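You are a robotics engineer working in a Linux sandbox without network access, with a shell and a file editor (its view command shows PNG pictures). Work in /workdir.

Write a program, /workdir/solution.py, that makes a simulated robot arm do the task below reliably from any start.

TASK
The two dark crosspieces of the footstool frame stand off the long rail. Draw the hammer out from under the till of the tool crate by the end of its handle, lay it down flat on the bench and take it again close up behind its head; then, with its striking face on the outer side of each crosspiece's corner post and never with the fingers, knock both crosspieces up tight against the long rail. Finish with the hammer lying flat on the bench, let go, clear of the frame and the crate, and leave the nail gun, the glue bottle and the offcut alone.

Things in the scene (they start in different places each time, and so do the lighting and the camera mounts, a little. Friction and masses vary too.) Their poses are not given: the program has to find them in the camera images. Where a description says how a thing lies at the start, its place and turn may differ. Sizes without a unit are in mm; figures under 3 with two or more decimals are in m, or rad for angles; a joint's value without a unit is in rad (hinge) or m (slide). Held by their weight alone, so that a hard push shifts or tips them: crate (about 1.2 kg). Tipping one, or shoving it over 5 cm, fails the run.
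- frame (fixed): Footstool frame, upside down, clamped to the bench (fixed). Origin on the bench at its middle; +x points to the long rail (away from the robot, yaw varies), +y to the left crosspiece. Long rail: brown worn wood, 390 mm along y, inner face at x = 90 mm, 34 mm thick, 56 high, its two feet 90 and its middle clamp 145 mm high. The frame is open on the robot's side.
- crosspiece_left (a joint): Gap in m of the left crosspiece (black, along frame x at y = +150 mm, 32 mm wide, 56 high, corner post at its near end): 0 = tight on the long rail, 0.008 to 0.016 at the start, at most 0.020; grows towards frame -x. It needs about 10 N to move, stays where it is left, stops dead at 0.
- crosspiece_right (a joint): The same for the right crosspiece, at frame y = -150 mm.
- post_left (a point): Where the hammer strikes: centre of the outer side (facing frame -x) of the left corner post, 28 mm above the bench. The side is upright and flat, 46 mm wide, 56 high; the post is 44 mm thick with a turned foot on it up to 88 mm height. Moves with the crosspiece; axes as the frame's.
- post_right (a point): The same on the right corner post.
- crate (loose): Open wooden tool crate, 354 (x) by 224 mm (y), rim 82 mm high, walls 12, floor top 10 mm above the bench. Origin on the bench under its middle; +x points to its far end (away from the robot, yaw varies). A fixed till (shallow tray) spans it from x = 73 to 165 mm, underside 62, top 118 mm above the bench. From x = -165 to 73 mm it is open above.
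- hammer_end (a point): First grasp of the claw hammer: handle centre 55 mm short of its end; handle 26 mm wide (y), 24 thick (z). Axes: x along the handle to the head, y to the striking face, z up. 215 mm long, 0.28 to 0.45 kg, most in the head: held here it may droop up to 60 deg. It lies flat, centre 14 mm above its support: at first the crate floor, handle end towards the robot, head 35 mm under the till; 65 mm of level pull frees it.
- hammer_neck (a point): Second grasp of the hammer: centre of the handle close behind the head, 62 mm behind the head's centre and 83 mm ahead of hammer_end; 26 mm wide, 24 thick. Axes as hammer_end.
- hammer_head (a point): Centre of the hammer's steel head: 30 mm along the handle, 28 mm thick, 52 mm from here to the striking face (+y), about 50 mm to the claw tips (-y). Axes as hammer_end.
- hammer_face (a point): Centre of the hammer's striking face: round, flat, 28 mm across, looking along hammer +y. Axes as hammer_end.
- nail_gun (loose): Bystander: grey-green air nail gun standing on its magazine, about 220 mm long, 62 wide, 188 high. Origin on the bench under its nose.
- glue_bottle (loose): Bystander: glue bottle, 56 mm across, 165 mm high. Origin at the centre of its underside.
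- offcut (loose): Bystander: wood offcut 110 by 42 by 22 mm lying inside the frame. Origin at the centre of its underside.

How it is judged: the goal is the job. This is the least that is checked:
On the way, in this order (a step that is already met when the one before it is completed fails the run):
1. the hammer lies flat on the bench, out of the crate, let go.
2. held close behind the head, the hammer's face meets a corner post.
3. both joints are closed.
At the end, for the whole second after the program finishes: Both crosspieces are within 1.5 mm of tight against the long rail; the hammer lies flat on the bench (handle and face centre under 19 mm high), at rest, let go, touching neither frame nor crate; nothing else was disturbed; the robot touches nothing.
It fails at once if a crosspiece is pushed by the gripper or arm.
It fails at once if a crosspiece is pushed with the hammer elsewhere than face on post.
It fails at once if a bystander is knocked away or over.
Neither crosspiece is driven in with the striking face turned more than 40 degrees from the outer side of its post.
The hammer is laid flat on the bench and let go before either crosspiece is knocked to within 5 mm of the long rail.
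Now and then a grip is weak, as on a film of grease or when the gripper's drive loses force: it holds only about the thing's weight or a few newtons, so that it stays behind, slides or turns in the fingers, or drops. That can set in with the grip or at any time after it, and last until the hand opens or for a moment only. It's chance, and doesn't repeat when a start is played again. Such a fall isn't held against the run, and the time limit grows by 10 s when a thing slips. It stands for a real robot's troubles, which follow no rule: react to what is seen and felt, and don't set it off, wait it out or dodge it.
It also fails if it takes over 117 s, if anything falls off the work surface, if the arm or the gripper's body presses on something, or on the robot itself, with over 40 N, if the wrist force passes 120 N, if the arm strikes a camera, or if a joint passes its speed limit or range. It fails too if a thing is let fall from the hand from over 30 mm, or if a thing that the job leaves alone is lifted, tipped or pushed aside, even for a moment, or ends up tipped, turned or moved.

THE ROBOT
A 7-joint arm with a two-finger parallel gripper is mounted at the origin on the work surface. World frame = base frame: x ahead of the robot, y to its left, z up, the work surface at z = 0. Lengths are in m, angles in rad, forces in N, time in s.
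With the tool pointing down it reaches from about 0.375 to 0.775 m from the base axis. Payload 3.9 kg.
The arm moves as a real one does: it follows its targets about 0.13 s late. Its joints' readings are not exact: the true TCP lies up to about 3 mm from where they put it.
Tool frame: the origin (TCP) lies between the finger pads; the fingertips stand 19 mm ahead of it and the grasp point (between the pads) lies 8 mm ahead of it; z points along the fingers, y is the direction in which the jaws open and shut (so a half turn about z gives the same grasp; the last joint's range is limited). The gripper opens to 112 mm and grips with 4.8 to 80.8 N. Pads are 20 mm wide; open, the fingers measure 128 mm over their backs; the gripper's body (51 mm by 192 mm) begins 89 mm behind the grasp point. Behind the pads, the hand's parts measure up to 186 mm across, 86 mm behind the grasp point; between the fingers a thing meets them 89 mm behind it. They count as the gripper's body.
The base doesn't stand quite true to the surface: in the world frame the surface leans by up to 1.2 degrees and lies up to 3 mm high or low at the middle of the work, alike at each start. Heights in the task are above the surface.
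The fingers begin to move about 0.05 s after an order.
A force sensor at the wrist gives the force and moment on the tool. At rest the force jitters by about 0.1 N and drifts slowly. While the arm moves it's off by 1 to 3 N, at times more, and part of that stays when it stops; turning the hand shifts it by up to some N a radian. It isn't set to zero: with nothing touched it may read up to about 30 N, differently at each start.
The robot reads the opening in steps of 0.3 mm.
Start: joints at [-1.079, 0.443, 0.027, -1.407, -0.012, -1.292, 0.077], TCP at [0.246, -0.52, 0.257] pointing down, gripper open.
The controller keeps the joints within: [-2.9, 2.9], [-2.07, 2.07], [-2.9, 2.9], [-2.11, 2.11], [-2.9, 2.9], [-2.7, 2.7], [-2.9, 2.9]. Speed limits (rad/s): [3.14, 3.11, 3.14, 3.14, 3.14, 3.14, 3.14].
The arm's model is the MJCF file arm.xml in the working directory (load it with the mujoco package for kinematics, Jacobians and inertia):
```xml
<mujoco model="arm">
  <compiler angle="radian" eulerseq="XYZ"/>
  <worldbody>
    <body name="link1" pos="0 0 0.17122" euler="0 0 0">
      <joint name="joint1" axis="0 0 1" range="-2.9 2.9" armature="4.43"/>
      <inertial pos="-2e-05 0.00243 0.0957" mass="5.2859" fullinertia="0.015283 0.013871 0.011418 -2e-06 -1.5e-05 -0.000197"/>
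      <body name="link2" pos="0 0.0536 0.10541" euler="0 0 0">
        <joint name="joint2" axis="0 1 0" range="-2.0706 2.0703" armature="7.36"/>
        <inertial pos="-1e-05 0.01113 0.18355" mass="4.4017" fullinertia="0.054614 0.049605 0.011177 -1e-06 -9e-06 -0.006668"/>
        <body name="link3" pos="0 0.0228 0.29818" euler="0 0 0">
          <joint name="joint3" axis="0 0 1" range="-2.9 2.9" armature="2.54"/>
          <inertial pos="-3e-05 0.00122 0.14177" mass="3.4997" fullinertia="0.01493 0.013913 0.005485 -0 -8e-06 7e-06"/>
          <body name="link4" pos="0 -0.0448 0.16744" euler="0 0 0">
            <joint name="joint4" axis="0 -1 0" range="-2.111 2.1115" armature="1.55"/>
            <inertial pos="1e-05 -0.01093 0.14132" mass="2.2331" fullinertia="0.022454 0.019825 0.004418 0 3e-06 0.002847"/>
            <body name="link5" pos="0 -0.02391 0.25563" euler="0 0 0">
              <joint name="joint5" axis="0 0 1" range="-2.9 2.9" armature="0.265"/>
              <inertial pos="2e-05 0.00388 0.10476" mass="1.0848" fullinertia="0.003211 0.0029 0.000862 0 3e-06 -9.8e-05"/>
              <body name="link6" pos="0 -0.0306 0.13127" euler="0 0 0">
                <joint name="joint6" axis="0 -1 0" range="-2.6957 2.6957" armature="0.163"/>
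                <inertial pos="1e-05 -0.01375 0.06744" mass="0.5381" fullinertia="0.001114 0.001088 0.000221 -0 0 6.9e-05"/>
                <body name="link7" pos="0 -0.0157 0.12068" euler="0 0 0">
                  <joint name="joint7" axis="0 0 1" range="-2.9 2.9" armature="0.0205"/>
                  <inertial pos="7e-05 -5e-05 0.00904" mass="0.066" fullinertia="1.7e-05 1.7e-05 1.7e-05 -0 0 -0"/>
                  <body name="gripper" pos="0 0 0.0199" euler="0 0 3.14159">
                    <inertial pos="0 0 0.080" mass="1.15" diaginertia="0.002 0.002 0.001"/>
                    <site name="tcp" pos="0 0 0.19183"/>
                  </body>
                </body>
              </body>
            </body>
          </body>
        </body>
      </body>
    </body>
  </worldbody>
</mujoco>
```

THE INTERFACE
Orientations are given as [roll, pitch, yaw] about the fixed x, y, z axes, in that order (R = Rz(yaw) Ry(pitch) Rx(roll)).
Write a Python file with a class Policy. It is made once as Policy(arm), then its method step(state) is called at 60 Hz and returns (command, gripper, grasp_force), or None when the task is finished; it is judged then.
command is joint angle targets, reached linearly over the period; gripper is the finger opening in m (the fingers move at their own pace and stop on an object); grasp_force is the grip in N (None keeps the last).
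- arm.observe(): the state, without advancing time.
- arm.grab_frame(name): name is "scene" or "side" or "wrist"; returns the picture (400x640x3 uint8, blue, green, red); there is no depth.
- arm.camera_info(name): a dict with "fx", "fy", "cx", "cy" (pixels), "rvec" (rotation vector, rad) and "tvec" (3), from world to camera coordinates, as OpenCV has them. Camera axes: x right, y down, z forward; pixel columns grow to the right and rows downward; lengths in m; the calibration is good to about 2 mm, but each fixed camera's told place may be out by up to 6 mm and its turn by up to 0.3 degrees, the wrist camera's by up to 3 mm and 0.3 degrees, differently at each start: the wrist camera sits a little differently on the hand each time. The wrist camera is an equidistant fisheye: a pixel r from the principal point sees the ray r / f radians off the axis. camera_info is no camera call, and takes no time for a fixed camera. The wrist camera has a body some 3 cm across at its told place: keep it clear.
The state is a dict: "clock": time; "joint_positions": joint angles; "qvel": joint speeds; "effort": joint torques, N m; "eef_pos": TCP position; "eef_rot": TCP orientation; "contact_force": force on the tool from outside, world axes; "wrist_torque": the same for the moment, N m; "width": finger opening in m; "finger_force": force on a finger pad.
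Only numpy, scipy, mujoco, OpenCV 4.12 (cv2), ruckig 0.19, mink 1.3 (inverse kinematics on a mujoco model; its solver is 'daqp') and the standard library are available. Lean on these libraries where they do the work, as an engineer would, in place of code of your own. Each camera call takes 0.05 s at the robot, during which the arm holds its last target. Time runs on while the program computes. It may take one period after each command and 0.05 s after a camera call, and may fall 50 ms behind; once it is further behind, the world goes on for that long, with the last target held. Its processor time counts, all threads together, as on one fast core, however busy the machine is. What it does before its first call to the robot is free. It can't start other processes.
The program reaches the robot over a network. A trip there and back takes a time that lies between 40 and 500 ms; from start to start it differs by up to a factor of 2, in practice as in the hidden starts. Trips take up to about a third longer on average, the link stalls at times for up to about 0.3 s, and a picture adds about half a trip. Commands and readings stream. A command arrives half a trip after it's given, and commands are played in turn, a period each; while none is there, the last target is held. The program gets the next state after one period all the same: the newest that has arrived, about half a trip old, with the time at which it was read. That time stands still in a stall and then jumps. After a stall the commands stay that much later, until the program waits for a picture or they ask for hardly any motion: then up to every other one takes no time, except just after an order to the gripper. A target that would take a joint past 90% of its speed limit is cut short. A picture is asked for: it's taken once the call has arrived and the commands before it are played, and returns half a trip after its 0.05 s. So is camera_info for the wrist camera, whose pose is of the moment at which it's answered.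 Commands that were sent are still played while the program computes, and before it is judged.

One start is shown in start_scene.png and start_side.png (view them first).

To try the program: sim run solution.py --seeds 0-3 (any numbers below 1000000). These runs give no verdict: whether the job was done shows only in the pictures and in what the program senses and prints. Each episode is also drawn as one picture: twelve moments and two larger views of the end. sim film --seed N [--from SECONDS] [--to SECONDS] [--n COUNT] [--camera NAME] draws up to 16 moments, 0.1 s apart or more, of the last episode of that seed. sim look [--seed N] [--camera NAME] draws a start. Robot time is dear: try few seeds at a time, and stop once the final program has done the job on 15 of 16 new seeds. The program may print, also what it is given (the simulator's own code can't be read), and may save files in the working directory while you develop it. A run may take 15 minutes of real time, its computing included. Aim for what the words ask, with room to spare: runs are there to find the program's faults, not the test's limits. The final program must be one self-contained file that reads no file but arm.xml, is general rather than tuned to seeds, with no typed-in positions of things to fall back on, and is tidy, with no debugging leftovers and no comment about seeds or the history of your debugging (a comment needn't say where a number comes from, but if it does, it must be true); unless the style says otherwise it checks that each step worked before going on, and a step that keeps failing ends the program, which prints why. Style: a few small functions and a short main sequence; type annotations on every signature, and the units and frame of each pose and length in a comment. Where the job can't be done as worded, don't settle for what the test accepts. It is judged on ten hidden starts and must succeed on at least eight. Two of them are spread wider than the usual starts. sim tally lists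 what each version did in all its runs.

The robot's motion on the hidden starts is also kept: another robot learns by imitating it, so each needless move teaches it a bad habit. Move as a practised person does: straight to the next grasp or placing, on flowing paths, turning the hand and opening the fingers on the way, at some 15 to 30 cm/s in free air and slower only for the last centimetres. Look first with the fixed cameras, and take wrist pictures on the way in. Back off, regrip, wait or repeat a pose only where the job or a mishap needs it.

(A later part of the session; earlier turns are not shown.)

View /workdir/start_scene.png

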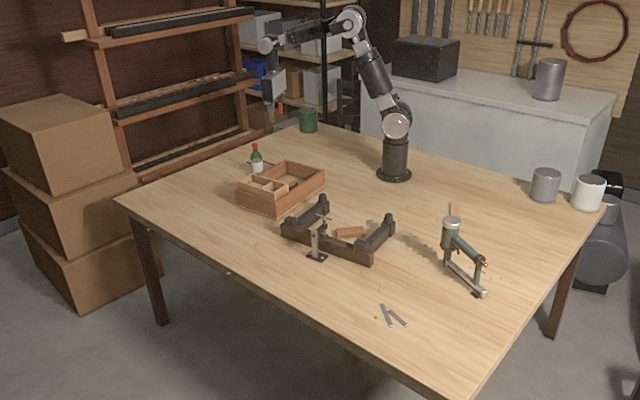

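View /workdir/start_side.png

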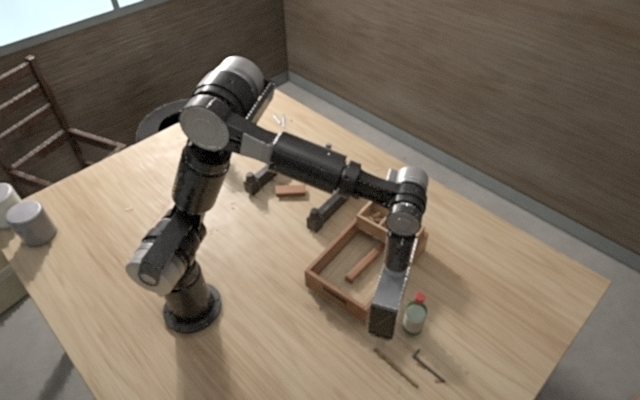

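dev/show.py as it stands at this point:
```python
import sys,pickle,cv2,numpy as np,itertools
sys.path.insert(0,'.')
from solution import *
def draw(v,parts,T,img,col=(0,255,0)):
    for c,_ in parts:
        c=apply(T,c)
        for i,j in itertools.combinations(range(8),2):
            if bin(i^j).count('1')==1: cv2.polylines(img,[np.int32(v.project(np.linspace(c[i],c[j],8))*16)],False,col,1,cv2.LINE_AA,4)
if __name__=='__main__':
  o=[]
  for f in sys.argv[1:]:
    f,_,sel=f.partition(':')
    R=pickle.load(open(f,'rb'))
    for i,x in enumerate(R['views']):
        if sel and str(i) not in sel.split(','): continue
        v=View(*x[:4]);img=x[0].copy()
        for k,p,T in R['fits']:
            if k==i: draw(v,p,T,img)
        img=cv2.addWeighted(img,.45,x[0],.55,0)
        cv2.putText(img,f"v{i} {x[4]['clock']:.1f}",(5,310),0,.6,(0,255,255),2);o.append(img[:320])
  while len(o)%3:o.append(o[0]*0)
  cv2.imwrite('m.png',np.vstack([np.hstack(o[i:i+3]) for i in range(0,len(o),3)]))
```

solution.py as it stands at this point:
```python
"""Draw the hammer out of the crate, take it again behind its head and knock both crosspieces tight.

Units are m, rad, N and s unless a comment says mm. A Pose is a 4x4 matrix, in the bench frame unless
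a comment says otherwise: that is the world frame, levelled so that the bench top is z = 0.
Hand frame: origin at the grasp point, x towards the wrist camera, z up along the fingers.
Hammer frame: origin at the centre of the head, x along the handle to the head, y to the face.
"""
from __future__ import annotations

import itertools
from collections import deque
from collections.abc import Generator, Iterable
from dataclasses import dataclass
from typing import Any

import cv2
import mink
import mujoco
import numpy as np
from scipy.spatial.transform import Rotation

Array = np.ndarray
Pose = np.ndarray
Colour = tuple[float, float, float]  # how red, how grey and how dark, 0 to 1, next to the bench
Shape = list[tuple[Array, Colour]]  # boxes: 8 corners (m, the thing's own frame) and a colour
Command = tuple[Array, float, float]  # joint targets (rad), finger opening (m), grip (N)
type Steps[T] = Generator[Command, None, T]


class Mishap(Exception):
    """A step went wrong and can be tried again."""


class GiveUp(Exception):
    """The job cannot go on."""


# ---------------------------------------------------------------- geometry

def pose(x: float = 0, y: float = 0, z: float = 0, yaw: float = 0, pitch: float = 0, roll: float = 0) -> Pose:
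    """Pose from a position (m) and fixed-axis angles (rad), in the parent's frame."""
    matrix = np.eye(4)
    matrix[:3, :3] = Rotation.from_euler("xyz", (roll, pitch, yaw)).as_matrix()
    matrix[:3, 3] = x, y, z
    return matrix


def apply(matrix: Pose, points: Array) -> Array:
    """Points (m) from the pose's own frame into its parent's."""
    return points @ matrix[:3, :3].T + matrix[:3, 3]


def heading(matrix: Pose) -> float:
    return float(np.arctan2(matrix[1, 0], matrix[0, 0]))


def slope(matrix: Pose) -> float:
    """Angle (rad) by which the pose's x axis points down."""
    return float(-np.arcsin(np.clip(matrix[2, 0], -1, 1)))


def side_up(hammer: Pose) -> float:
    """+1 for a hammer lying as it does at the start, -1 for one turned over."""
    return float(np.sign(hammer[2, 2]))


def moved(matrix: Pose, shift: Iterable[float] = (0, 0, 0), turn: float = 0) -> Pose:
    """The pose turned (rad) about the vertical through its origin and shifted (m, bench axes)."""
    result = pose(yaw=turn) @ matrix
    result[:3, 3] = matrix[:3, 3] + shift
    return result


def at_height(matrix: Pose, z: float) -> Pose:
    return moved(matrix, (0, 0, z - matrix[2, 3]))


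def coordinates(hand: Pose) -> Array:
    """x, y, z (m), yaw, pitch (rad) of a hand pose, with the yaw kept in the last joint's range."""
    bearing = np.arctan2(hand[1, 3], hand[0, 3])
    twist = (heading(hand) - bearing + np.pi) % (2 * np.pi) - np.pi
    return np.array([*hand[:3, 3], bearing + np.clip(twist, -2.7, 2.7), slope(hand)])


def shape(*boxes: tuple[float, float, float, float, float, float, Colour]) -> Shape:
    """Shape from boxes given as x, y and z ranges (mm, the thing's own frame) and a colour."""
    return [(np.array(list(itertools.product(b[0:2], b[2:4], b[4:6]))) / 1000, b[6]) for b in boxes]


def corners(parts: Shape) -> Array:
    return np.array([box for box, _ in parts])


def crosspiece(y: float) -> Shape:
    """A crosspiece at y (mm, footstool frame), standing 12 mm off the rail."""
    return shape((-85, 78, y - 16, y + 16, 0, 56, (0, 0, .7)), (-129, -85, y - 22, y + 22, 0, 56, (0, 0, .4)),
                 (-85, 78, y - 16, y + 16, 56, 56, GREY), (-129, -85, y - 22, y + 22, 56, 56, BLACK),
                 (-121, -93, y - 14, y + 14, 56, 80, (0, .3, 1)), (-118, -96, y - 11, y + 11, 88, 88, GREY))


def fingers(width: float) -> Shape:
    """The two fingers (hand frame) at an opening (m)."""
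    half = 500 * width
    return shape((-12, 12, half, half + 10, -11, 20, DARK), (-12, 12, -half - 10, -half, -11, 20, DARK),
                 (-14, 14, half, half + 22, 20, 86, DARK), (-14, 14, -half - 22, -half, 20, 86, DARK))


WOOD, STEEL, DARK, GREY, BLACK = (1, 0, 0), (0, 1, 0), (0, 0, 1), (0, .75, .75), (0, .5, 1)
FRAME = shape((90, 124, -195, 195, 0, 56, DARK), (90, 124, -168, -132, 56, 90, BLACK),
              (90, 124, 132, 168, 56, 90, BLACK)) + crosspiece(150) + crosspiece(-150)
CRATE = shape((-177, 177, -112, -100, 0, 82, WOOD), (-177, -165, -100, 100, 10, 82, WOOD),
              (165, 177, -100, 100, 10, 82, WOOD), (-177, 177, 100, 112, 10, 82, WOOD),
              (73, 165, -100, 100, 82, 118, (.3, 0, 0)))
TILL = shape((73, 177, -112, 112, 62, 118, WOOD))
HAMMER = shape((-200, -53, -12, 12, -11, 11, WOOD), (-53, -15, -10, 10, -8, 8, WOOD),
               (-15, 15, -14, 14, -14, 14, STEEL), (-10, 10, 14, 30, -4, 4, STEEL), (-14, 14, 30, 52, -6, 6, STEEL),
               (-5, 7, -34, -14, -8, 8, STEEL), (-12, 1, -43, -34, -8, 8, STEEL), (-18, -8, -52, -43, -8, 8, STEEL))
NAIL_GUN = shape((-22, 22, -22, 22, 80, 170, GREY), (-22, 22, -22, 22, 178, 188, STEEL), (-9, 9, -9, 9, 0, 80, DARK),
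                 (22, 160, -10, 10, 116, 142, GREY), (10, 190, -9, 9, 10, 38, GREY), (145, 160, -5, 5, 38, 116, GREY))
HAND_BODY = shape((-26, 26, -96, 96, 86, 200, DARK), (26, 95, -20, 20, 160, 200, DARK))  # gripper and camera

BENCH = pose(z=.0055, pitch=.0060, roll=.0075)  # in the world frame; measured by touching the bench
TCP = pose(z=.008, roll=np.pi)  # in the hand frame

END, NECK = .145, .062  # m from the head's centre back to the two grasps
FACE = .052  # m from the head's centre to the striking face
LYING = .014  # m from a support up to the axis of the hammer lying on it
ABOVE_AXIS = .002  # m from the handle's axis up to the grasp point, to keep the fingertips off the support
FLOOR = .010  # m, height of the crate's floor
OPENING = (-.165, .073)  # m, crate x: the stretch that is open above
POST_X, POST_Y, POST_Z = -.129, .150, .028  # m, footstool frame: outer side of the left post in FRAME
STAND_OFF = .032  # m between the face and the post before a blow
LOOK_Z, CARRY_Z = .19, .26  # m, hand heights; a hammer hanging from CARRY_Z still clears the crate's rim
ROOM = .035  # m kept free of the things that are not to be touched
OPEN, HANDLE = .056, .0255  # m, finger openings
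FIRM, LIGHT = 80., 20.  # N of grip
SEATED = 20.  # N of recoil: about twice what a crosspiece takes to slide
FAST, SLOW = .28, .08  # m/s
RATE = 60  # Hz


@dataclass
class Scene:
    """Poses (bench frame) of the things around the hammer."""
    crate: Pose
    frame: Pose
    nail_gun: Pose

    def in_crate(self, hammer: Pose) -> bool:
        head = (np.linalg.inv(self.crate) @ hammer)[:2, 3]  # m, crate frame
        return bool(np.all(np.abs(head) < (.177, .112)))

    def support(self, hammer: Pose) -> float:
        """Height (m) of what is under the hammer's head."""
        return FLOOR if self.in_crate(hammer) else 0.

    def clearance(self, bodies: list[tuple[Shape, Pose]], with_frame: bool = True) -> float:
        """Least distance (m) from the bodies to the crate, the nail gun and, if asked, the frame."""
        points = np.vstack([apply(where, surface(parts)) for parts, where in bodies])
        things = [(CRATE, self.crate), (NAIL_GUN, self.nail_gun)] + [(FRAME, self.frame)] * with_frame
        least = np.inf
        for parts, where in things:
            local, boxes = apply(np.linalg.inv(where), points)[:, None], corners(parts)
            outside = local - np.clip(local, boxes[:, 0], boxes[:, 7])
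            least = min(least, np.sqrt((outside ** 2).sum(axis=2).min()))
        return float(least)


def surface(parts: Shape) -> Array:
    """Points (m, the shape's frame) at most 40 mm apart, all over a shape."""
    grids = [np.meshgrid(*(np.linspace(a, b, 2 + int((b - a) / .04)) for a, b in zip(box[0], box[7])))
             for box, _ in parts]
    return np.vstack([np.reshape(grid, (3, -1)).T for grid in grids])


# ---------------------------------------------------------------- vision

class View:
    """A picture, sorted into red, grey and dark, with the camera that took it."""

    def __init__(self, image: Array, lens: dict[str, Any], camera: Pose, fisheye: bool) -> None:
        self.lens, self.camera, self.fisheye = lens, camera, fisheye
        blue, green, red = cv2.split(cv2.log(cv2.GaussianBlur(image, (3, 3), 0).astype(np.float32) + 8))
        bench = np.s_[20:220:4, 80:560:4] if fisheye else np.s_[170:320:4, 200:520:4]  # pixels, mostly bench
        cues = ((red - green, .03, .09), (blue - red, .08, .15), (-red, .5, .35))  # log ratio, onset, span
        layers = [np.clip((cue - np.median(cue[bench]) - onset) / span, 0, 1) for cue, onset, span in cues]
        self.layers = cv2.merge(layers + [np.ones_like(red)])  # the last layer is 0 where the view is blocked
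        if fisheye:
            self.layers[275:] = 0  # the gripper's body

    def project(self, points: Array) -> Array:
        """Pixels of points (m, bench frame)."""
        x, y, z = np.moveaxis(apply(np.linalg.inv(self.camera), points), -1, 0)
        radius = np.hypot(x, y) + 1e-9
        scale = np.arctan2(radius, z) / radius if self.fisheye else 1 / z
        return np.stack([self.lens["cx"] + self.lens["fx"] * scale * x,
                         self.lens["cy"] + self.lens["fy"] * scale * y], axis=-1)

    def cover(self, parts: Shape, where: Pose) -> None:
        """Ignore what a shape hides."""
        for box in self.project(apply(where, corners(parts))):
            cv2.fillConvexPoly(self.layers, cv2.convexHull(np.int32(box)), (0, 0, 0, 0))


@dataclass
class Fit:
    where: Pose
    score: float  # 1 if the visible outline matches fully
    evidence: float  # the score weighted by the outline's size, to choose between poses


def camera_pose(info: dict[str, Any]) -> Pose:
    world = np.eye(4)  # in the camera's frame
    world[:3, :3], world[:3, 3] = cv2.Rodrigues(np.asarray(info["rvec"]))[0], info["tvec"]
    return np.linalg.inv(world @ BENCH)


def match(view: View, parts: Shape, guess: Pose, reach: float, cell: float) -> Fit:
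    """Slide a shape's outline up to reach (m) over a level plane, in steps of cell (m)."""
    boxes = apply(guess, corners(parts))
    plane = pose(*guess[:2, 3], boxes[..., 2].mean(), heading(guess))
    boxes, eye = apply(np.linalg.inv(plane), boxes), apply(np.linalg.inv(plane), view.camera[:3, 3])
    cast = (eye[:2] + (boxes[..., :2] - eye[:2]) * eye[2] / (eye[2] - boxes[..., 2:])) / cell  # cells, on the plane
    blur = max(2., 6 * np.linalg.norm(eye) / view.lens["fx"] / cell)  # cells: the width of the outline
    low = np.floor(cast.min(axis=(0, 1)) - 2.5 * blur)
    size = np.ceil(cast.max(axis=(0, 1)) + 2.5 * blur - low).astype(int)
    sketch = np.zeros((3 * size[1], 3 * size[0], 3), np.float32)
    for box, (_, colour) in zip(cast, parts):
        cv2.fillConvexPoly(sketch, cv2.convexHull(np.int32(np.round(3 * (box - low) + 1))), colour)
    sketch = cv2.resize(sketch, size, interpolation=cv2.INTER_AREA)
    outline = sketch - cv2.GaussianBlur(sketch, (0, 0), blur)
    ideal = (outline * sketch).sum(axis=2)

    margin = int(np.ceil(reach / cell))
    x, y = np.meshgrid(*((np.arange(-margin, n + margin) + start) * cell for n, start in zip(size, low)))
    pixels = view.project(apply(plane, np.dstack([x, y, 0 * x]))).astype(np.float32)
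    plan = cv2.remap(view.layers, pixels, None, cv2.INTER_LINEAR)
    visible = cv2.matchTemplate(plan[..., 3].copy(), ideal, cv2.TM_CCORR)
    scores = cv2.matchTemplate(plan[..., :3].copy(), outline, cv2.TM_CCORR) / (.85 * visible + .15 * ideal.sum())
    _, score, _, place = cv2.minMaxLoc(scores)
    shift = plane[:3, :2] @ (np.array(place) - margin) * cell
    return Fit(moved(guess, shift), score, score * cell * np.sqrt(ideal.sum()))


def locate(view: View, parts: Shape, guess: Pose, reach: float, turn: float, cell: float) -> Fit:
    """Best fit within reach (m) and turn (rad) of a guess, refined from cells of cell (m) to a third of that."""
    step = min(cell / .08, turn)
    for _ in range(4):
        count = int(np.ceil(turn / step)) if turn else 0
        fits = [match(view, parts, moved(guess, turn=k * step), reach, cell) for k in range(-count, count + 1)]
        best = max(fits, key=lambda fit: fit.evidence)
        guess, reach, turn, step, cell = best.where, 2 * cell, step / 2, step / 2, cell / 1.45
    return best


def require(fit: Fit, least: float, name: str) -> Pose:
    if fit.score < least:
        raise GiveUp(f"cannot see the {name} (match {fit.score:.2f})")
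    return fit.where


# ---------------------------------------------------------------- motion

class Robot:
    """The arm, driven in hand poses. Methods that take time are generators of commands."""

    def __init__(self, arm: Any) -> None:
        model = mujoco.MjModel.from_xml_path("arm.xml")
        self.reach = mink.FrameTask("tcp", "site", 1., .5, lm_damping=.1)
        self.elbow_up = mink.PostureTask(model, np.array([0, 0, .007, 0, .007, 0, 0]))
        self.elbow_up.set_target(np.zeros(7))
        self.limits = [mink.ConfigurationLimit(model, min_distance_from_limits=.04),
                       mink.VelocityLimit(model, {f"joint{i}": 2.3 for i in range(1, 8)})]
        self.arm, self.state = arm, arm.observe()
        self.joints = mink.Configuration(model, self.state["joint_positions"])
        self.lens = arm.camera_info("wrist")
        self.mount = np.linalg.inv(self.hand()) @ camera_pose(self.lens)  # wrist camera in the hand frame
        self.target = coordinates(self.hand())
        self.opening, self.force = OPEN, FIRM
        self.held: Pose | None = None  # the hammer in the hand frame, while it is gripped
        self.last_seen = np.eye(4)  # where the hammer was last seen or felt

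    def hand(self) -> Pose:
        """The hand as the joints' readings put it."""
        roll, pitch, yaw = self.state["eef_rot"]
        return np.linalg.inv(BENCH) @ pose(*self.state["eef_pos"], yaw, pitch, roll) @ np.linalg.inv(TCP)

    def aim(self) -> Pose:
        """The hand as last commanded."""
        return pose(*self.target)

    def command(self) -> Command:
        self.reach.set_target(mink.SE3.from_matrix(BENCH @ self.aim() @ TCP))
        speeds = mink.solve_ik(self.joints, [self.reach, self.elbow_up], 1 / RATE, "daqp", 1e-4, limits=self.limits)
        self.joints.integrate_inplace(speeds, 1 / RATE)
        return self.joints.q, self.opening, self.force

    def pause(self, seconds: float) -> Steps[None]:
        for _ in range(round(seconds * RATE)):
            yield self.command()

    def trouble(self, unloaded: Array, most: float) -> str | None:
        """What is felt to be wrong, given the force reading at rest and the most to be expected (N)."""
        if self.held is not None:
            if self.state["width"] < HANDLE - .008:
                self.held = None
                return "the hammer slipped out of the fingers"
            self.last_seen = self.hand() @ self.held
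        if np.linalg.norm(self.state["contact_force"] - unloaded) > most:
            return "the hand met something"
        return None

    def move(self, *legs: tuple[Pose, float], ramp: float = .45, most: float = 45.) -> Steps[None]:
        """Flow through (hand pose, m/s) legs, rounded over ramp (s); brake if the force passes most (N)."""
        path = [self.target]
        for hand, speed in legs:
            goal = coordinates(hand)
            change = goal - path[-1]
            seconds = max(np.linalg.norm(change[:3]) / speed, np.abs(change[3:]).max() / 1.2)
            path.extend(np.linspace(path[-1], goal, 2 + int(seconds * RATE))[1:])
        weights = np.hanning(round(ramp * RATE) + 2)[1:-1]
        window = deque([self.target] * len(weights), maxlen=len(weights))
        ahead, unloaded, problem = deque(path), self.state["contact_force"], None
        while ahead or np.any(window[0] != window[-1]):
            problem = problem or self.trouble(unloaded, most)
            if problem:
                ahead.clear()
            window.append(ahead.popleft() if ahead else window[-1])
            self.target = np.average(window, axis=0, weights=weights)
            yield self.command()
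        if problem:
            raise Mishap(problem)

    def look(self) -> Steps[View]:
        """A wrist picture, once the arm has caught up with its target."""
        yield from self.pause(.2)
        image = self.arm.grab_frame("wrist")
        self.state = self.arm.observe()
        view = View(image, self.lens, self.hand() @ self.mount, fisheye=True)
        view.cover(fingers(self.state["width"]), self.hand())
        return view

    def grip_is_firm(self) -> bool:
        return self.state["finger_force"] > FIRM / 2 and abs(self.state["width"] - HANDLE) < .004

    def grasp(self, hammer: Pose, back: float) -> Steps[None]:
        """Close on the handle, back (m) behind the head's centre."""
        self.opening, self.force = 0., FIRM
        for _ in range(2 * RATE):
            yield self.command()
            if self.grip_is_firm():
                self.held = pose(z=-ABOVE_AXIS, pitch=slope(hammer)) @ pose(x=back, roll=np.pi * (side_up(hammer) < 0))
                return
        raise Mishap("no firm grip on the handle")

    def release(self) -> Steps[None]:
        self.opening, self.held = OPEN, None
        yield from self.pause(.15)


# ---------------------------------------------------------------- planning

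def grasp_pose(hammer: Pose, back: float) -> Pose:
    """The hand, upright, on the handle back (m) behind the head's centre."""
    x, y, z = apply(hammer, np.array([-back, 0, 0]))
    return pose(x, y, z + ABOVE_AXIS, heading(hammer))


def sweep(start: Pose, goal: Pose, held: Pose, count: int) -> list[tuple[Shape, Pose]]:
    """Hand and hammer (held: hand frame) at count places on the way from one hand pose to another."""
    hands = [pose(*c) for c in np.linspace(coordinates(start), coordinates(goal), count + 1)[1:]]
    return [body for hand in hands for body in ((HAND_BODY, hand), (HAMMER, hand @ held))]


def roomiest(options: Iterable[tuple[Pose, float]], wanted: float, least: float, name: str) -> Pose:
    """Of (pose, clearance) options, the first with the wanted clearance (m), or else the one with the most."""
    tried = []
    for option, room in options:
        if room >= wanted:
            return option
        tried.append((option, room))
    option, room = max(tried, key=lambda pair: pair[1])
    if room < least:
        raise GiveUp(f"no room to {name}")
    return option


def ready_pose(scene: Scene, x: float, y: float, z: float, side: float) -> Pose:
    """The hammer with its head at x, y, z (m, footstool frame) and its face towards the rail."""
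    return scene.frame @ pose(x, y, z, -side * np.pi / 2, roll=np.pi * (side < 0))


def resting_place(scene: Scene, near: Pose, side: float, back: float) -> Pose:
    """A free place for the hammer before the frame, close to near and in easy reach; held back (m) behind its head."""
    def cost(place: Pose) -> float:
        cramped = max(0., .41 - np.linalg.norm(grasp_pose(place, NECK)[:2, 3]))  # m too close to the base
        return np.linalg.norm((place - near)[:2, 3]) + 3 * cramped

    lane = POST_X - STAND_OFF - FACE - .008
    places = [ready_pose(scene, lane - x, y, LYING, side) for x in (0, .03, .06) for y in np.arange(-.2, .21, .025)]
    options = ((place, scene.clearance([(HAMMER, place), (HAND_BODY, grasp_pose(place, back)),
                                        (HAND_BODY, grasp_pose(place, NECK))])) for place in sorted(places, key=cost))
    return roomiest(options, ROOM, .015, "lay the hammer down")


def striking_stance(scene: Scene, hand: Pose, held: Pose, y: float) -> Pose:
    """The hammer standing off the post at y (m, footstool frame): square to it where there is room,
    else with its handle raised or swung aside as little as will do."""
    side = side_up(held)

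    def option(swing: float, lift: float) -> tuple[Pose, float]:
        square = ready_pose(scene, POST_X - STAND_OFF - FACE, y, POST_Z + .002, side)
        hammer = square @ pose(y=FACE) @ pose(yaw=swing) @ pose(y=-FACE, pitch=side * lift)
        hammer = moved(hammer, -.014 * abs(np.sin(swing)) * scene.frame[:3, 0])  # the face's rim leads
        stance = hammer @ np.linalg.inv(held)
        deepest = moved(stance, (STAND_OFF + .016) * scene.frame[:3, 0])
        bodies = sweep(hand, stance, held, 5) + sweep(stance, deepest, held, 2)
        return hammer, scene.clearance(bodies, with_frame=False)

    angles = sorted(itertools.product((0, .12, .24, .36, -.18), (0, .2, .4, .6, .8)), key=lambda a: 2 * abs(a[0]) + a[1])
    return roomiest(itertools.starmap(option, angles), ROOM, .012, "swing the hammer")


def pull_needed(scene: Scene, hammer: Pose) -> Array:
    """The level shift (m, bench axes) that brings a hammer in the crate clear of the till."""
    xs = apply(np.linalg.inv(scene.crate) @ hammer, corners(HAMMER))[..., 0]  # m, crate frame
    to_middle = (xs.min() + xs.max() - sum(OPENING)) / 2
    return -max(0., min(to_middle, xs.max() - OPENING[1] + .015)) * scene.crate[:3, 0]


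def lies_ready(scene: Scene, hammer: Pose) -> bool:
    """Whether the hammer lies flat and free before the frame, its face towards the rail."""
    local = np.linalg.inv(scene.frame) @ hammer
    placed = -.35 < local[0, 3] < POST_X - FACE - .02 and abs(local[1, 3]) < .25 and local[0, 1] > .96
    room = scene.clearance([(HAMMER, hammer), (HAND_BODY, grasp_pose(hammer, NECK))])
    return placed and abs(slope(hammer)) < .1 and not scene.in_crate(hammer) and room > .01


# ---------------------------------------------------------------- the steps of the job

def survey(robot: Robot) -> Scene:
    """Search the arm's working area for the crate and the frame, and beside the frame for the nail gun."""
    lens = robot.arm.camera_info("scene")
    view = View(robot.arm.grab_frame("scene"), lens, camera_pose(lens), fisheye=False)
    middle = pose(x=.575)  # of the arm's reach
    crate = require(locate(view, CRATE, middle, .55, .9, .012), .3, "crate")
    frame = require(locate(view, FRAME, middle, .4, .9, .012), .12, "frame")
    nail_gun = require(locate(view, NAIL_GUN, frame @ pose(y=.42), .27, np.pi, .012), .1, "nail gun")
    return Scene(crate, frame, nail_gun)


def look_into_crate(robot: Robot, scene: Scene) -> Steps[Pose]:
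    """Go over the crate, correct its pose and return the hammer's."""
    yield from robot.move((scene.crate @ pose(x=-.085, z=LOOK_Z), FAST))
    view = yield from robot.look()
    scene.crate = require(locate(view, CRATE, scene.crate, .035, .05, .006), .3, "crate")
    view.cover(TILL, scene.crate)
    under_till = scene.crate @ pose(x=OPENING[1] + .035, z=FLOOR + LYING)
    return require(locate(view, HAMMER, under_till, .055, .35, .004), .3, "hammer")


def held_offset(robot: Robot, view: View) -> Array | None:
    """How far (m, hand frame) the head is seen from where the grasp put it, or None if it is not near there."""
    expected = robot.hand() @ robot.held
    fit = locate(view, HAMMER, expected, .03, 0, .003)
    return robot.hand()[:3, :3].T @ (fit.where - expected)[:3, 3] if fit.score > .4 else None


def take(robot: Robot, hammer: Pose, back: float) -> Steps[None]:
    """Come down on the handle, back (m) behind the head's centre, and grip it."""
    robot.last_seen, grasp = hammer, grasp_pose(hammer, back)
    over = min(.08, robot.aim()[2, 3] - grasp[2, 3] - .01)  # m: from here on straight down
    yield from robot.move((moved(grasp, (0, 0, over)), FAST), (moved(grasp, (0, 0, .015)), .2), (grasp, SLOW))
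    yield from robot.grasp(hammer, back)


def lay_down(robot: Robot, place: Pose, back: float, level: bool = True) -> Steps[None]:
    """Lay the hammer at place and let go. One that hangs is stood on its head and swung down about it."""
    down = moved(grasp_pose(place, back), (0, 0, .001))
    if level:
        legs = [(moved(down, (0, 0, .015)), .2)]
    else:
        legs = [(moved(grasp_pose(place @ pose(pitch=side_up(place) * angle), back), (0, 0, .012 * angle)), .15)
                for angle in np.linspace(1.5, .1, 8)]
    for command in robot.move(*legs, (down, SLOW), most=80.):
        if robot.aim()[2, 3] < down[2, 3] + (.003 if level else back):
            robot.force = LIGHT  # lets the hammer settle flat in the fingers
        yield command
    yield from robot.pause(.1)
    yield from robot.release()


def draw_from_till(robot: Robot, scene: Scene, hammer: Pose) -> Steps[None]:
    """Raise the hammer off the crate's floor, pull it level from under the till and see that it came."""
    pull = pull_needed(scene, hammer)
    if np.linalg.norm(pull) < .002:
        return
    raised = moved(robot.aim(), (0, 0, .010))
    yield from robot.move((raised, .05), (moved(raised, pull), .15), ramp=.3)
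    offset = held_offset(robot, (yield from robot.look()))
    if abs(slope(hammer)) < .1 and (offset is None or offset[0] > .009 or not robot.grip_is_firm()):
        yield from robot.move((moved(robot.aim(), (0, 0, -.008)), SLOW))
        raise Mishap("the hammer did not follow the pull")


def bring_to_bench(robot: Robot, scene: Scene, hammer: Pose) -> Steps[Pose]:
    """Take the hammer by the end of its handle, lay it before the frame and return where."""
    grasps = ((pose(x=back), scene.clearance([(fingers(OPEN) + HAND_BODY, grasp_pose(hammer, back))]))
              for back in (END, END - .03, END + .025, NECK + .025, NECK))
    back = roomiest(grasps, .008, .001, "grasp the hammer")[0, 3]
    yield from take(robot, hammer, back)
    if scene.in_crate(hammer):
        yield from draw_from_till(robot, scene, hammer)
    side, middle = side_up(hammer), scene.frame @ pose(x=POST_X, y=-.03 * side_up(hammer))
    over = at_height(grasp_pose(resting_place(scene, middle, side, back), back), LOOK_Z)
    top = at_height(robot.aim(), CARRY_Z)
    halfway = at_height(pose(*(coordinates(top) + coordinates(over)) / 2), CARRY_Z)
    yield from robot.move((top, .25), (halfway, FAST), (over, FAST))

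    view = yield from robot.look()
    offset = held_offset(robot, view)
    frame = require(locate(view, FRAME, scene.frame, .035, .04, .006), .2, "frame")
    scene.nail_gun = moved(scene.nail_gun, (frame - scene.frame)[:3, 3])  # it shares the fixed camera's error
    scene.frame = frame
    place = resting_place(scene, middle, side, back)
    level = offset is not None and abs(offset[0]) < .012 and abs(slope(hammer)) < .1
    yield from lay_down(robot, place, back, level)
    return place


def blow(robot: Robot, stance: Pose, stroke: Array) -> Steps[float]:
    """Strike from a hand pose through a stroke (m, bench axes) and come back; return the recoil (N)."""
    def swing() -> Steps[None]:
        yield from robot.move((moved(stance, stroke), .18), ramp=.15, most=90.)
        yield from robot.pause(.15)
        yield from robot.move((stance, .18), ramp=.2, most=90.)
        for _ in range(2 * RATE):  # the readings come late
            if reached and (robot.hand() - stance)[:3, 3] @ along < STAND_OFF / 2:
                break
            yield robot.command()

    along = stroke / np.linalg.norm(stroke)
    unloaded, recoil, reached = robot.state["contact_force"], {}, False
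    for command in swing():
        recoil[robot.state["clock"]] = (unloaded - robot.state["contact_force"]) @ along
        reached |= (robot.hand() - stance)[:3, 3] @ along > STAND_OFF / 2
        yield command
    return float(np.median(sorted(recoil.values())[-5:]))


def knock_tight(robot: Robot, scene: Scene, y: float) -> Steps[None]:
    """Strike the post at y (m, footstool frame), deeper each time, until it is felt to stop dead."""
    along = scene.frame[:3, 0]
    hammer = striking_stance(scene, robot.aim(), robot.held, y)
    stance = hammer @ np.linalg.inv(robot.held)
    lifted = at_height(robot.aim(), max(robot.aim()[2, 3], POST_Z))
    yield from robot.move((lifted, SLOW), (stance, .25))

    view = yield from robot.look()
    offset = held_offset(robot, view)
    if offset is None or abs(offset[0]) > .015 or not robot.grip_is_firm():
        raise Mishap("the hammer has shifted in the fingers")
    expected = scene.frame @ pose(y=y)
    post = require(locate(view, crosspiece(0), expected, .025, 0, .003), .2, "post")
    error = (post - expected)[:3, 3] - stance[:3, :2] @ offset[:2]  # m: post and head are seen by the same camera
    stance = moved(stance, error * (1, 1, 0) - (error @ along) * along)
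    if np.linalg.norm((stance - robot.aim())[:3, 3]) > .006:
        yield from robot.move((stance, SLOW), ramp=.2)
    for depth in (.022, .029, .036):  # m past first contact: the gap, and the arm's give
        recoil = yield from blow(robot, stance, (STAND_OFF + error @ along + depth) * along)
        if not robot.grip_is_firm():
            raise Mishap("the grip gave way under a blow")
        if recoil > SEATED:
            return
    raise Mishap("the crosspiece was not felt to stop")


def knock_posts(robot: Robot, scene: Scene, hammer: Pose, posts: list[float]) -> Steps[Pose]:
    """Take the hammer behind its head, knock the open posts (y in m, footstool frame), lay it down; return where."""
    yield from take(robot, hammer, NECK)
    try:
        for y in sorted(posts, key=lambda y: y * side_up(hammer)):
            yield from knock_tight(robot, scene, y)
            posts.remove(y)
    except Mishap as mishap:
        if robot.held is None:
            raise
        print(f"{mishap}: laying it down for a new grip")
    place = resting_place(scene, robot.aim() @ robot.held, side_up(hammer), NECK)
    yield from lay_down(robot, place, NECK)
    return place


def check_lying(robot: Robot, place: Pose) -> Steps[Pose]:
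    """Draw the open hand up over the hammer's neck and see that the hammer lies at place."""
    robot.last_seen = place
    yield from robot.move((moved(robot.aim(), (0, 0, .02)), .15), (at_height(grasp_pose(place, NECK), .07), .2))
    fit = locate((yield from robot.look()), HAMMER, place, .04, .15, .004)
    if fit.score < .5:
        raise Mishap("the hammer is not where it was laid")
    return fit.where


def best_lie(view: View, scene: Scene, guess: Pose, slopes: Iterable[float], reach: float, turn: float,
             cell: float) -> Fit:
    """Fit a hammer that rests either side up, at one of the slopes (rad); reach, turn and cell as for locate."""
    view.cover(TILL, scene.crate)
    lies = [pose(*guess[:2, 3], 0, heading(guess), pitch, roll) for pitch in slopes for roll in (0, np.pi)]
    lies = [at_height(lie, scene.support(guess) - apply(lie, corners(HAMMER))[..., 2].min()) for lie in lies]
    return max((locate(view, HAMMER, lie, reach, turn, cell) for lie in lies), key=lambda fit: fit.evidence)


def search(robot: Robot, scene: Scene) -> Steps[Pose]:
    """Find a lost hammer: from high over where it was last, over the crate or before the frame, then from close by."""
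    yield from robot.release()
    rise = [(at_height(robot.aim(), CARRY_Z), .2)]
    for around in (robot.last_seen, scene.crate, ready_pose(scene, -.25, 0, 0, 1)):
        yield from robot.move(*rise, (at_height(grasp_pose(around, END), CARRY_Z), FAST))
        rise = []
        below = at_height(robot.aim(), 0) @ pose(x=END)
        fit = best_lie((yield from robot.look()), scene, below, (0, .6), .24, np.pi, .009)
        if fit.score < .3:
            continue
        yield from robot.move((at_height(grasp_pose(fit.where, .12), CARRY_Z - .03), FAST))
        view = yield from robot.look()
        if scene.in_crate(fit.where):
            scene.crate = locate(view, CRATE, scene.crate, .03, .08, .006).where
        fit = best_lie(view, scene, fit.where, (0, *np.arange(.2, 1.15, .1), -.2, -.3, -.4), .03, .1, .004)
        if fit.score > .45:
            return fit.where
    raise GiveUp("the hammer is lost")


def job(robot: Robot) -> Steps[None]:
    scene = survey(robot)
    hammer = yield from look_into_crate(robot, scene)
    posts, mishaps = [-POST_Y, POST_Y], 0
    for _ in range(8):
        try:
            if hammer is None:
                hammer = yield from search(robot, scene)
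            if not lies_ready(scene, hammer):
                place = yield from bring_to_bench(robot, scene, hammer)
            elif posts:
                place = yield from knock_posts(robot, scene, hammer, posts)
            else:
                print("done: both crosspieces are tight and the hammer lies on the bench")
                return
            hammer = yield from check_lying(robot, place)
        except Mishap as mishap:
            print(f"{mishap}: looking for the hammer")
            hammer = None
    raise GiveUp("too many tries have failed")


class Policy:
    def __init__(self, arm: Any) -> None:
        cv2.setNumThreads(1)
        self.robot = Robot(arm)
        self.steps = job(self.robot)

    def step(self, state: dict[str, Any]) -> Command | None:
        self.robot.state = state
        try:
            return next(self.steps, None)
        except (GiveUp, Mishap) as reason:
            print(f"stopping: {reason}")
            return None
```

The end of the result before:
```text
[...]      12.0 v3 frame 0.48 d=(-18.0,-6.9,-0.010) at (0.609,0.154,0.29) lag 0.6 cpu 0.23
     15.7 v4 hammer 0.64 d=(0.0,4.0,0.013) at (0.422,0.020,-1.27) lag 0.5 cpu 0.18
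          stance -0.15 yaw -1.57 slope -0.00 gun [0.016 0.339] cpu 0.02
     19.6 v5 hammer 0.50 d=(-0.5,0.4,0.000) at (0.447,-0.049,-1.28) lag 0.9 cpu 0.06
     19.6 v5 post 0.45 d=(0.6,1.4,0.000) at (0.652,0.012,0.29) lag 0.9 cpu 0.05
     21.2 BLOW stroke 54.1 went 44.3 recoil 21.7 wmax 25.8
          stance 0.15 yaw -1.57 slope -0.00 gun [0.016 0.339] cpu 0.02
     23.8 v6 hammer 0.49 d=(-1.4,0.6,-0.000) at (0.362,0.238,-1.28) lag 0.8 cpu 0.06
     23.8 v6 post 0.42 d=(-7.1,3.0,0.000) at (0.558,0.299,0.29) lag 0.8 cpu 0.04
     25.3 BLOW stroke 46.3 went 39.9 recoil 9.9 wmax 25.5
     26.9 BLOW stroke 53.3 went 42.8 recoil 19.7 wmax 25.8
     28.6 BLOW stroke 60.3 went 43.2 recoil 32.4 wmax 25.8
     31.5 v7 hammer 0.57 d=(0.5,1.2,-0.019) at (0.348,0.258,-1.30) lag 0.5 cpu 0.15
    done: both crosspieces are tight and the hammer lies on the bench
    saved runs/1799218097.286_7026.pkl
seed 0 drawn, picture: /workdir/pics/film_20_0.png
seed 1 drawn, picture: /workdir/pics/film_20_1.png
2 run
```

```bash
cd /workdir; python dev/show.py runs/1799218097.286_7026.pkl
```

View /workdir/m.png

View /workdir/pics/film_20_1.png

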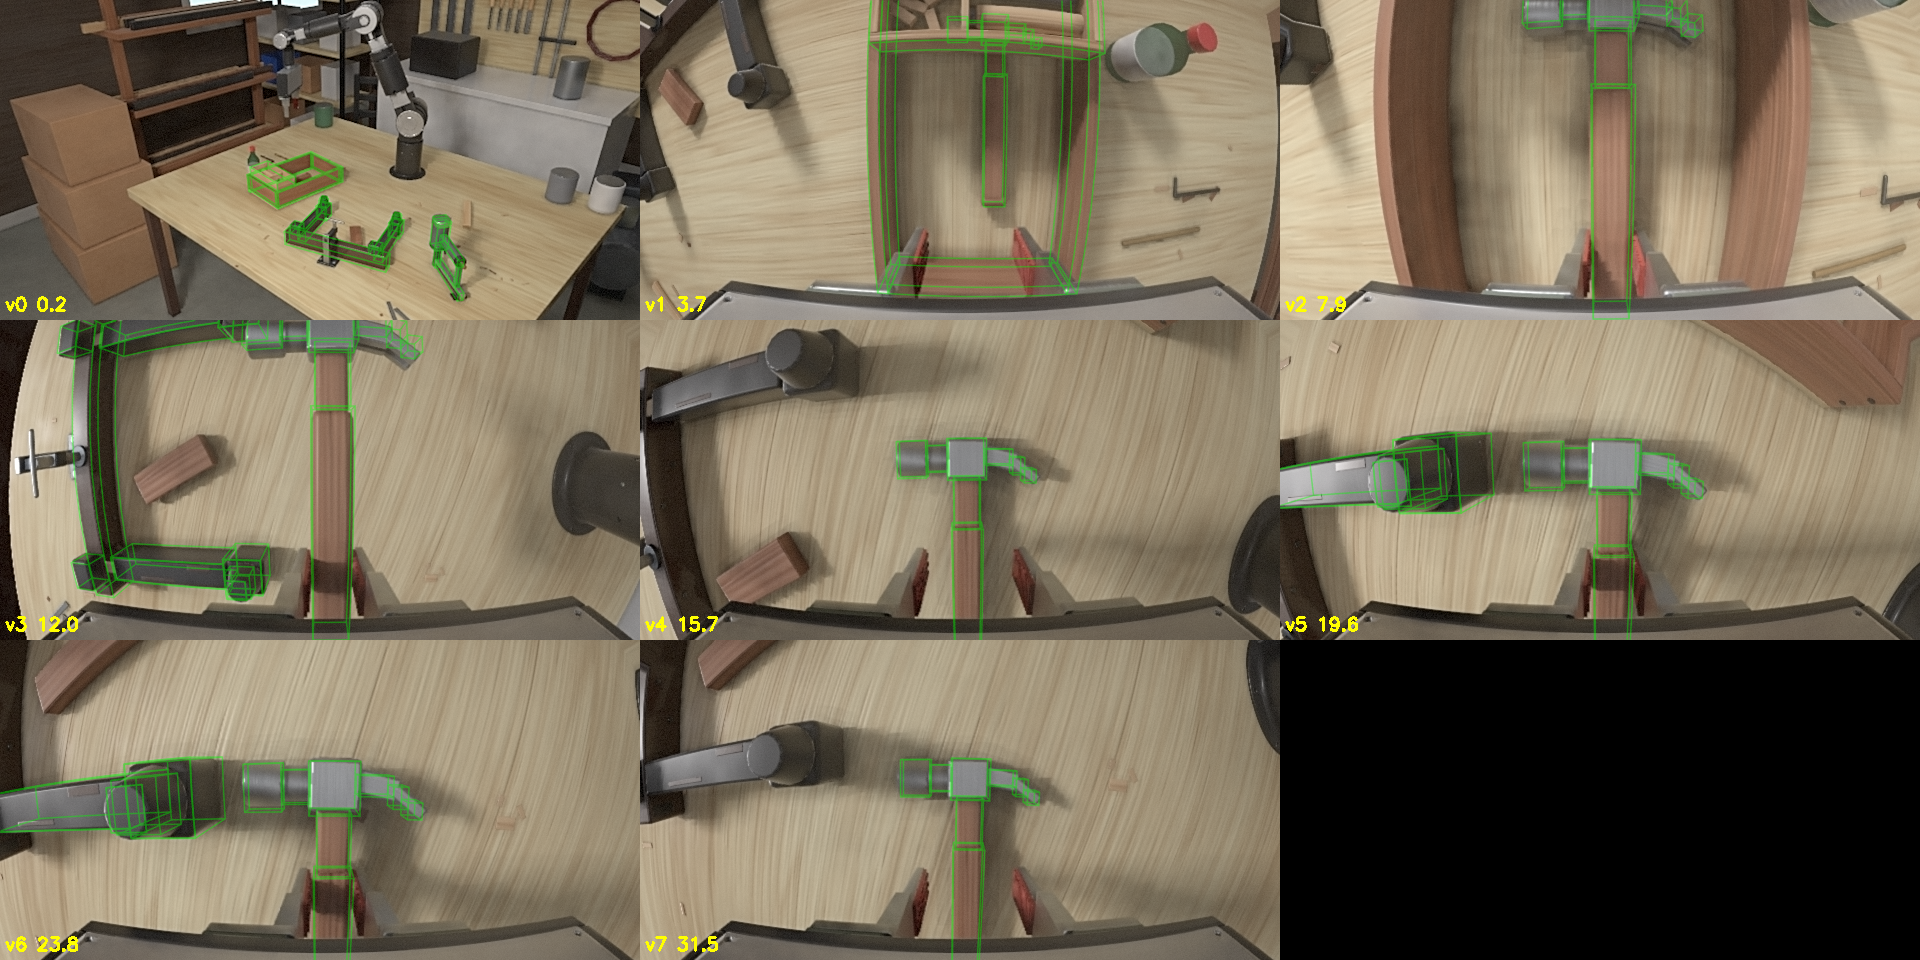

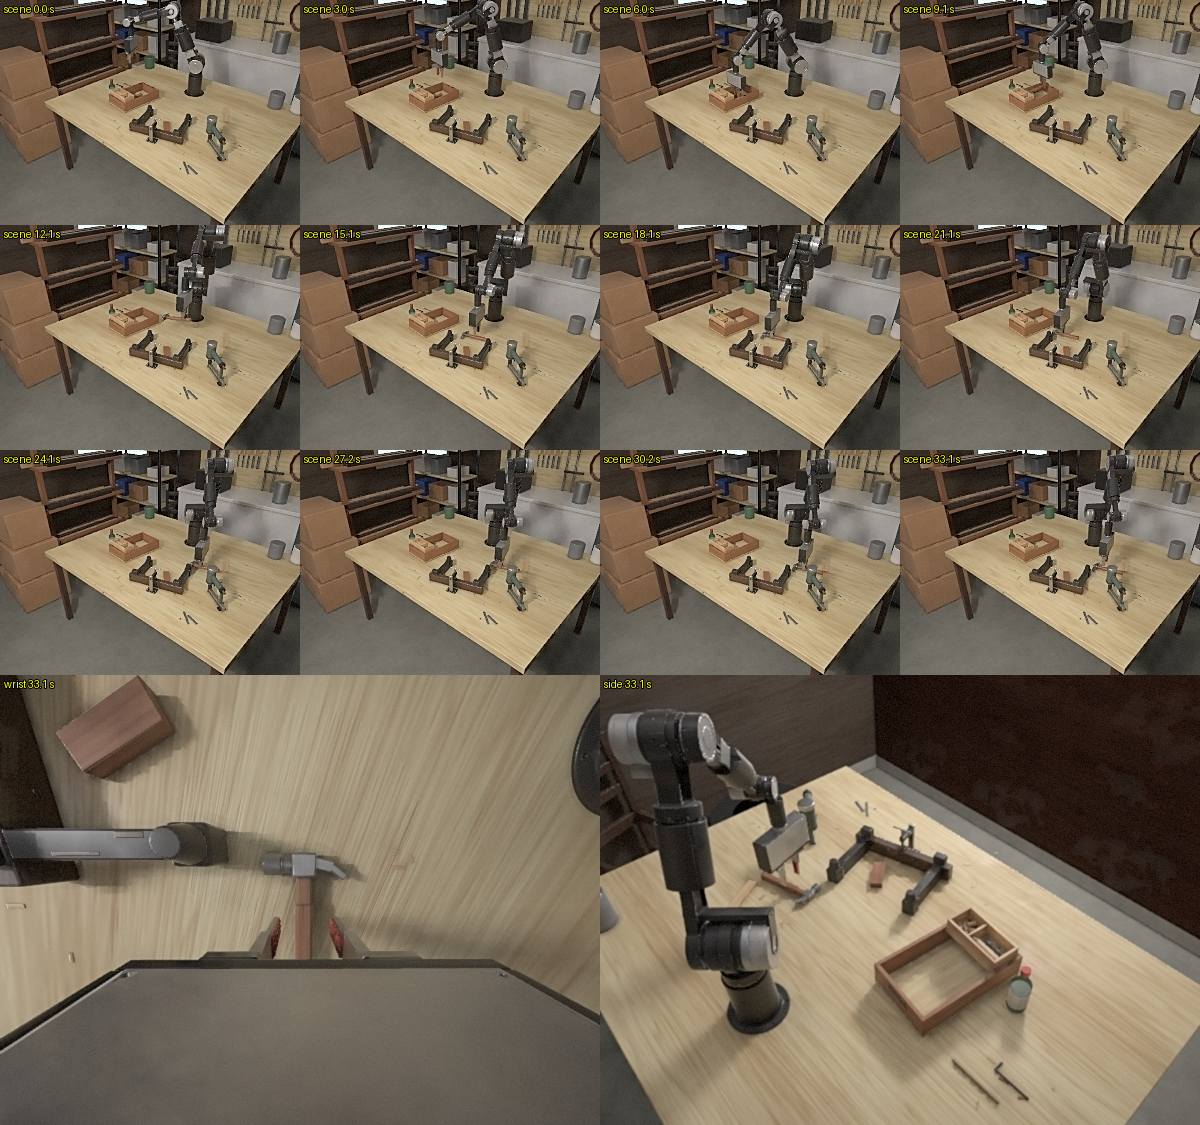

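```bash
cd /workdir; python - <<'E'
s=open('solution.py').read()
a=s.index("    visible = cv2.matchTemplate");b=s.index("def locate")
s=s[:a]+'''    visible = .85 * cv2.matchTemplate(plan[..., 3].copy(), ideal, cv2.TM_CCORR) + .15 * ideal.sum()
    evidence = cv2.matchTemplate(plan[..., :3].copy(), outline, cv2.TM_CCORR) / np.sqrt(visible)
    _, best, _, (column, row) = cv2.minMaxLoc(evidence)
    shift = plane[:3, :2] @ (column - margin, row - margin) * cell
    return Fit(moved(guess, shift), best / np.sqrt(visible[row, column]), best * cell)


'''+s[b:]
s=s.replace("(.022, .029, .036)","(.029, .036, .043)")
open('solution.py','w').write(s)
E
cat > dev/t.py <<'E'
import sys,glob,pickle;sys.path.insert(0,'.')
from solution import *
for f in sorted(glob.glob('runs/*.pkl')):
    R=pickle.load(open(f,'rb'))
    for i,parts,T in R['fits']:
        x=R['views'][i]
        if not x[3]: continue
        v=View(*x[:4]);h=x[2]@np.linalg.inv(np.linalg.inv(x[5])@x[2]);v.cover(fingers(x[4]['width']),h)
        if len(parts)==8 and i==1: v.cover(TILL,C)
        if len(parts)==5: C=T
        fit=locate(v,parts,T,.02,0,.003 if len(parts)<10 else .006);X=np.linalg.inv(T)@fit.where
        print(i,len(parts),'%.2f'%fit.score,(X[:2,3]*1e3).round(1))
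E
python dev/t.py
```

```text
1 5 0.66 [-0.6  0. ]
1 8 0.68 [-1. -0.]
2 8 0.52 [0. 0.]
3 8 0.64 [0. 0.]
3 15 0.62 [0. 0.]
4 8 0.67 [-0.  0.]
5 8 0.57 [-1.  0.]
5 6 0.63 [0. 0.]
6 8 0.53 [-0. -0.]
6 6 0.56 [-1.  0.]
7 8 0.66 [0. 0.]
1 5 0.62 [1.1 0. ]
1 8 0.77 [-1.  0.]
2 8 0.62 [-1. -0.]
3 8 0.59 [ 0. -0.]
3 15 0.48 [ 0.9 -0. ]
4 8 0.63 [0. 0.]
5 8 0.50 [ 0.4 -0. ]
5 6 0.45 [0. 0.]
6 8 0.49 [0.9 0. ]
6 6 0.42 [-1.3  0.4]
7 8 0.54 [0. 0.]
```

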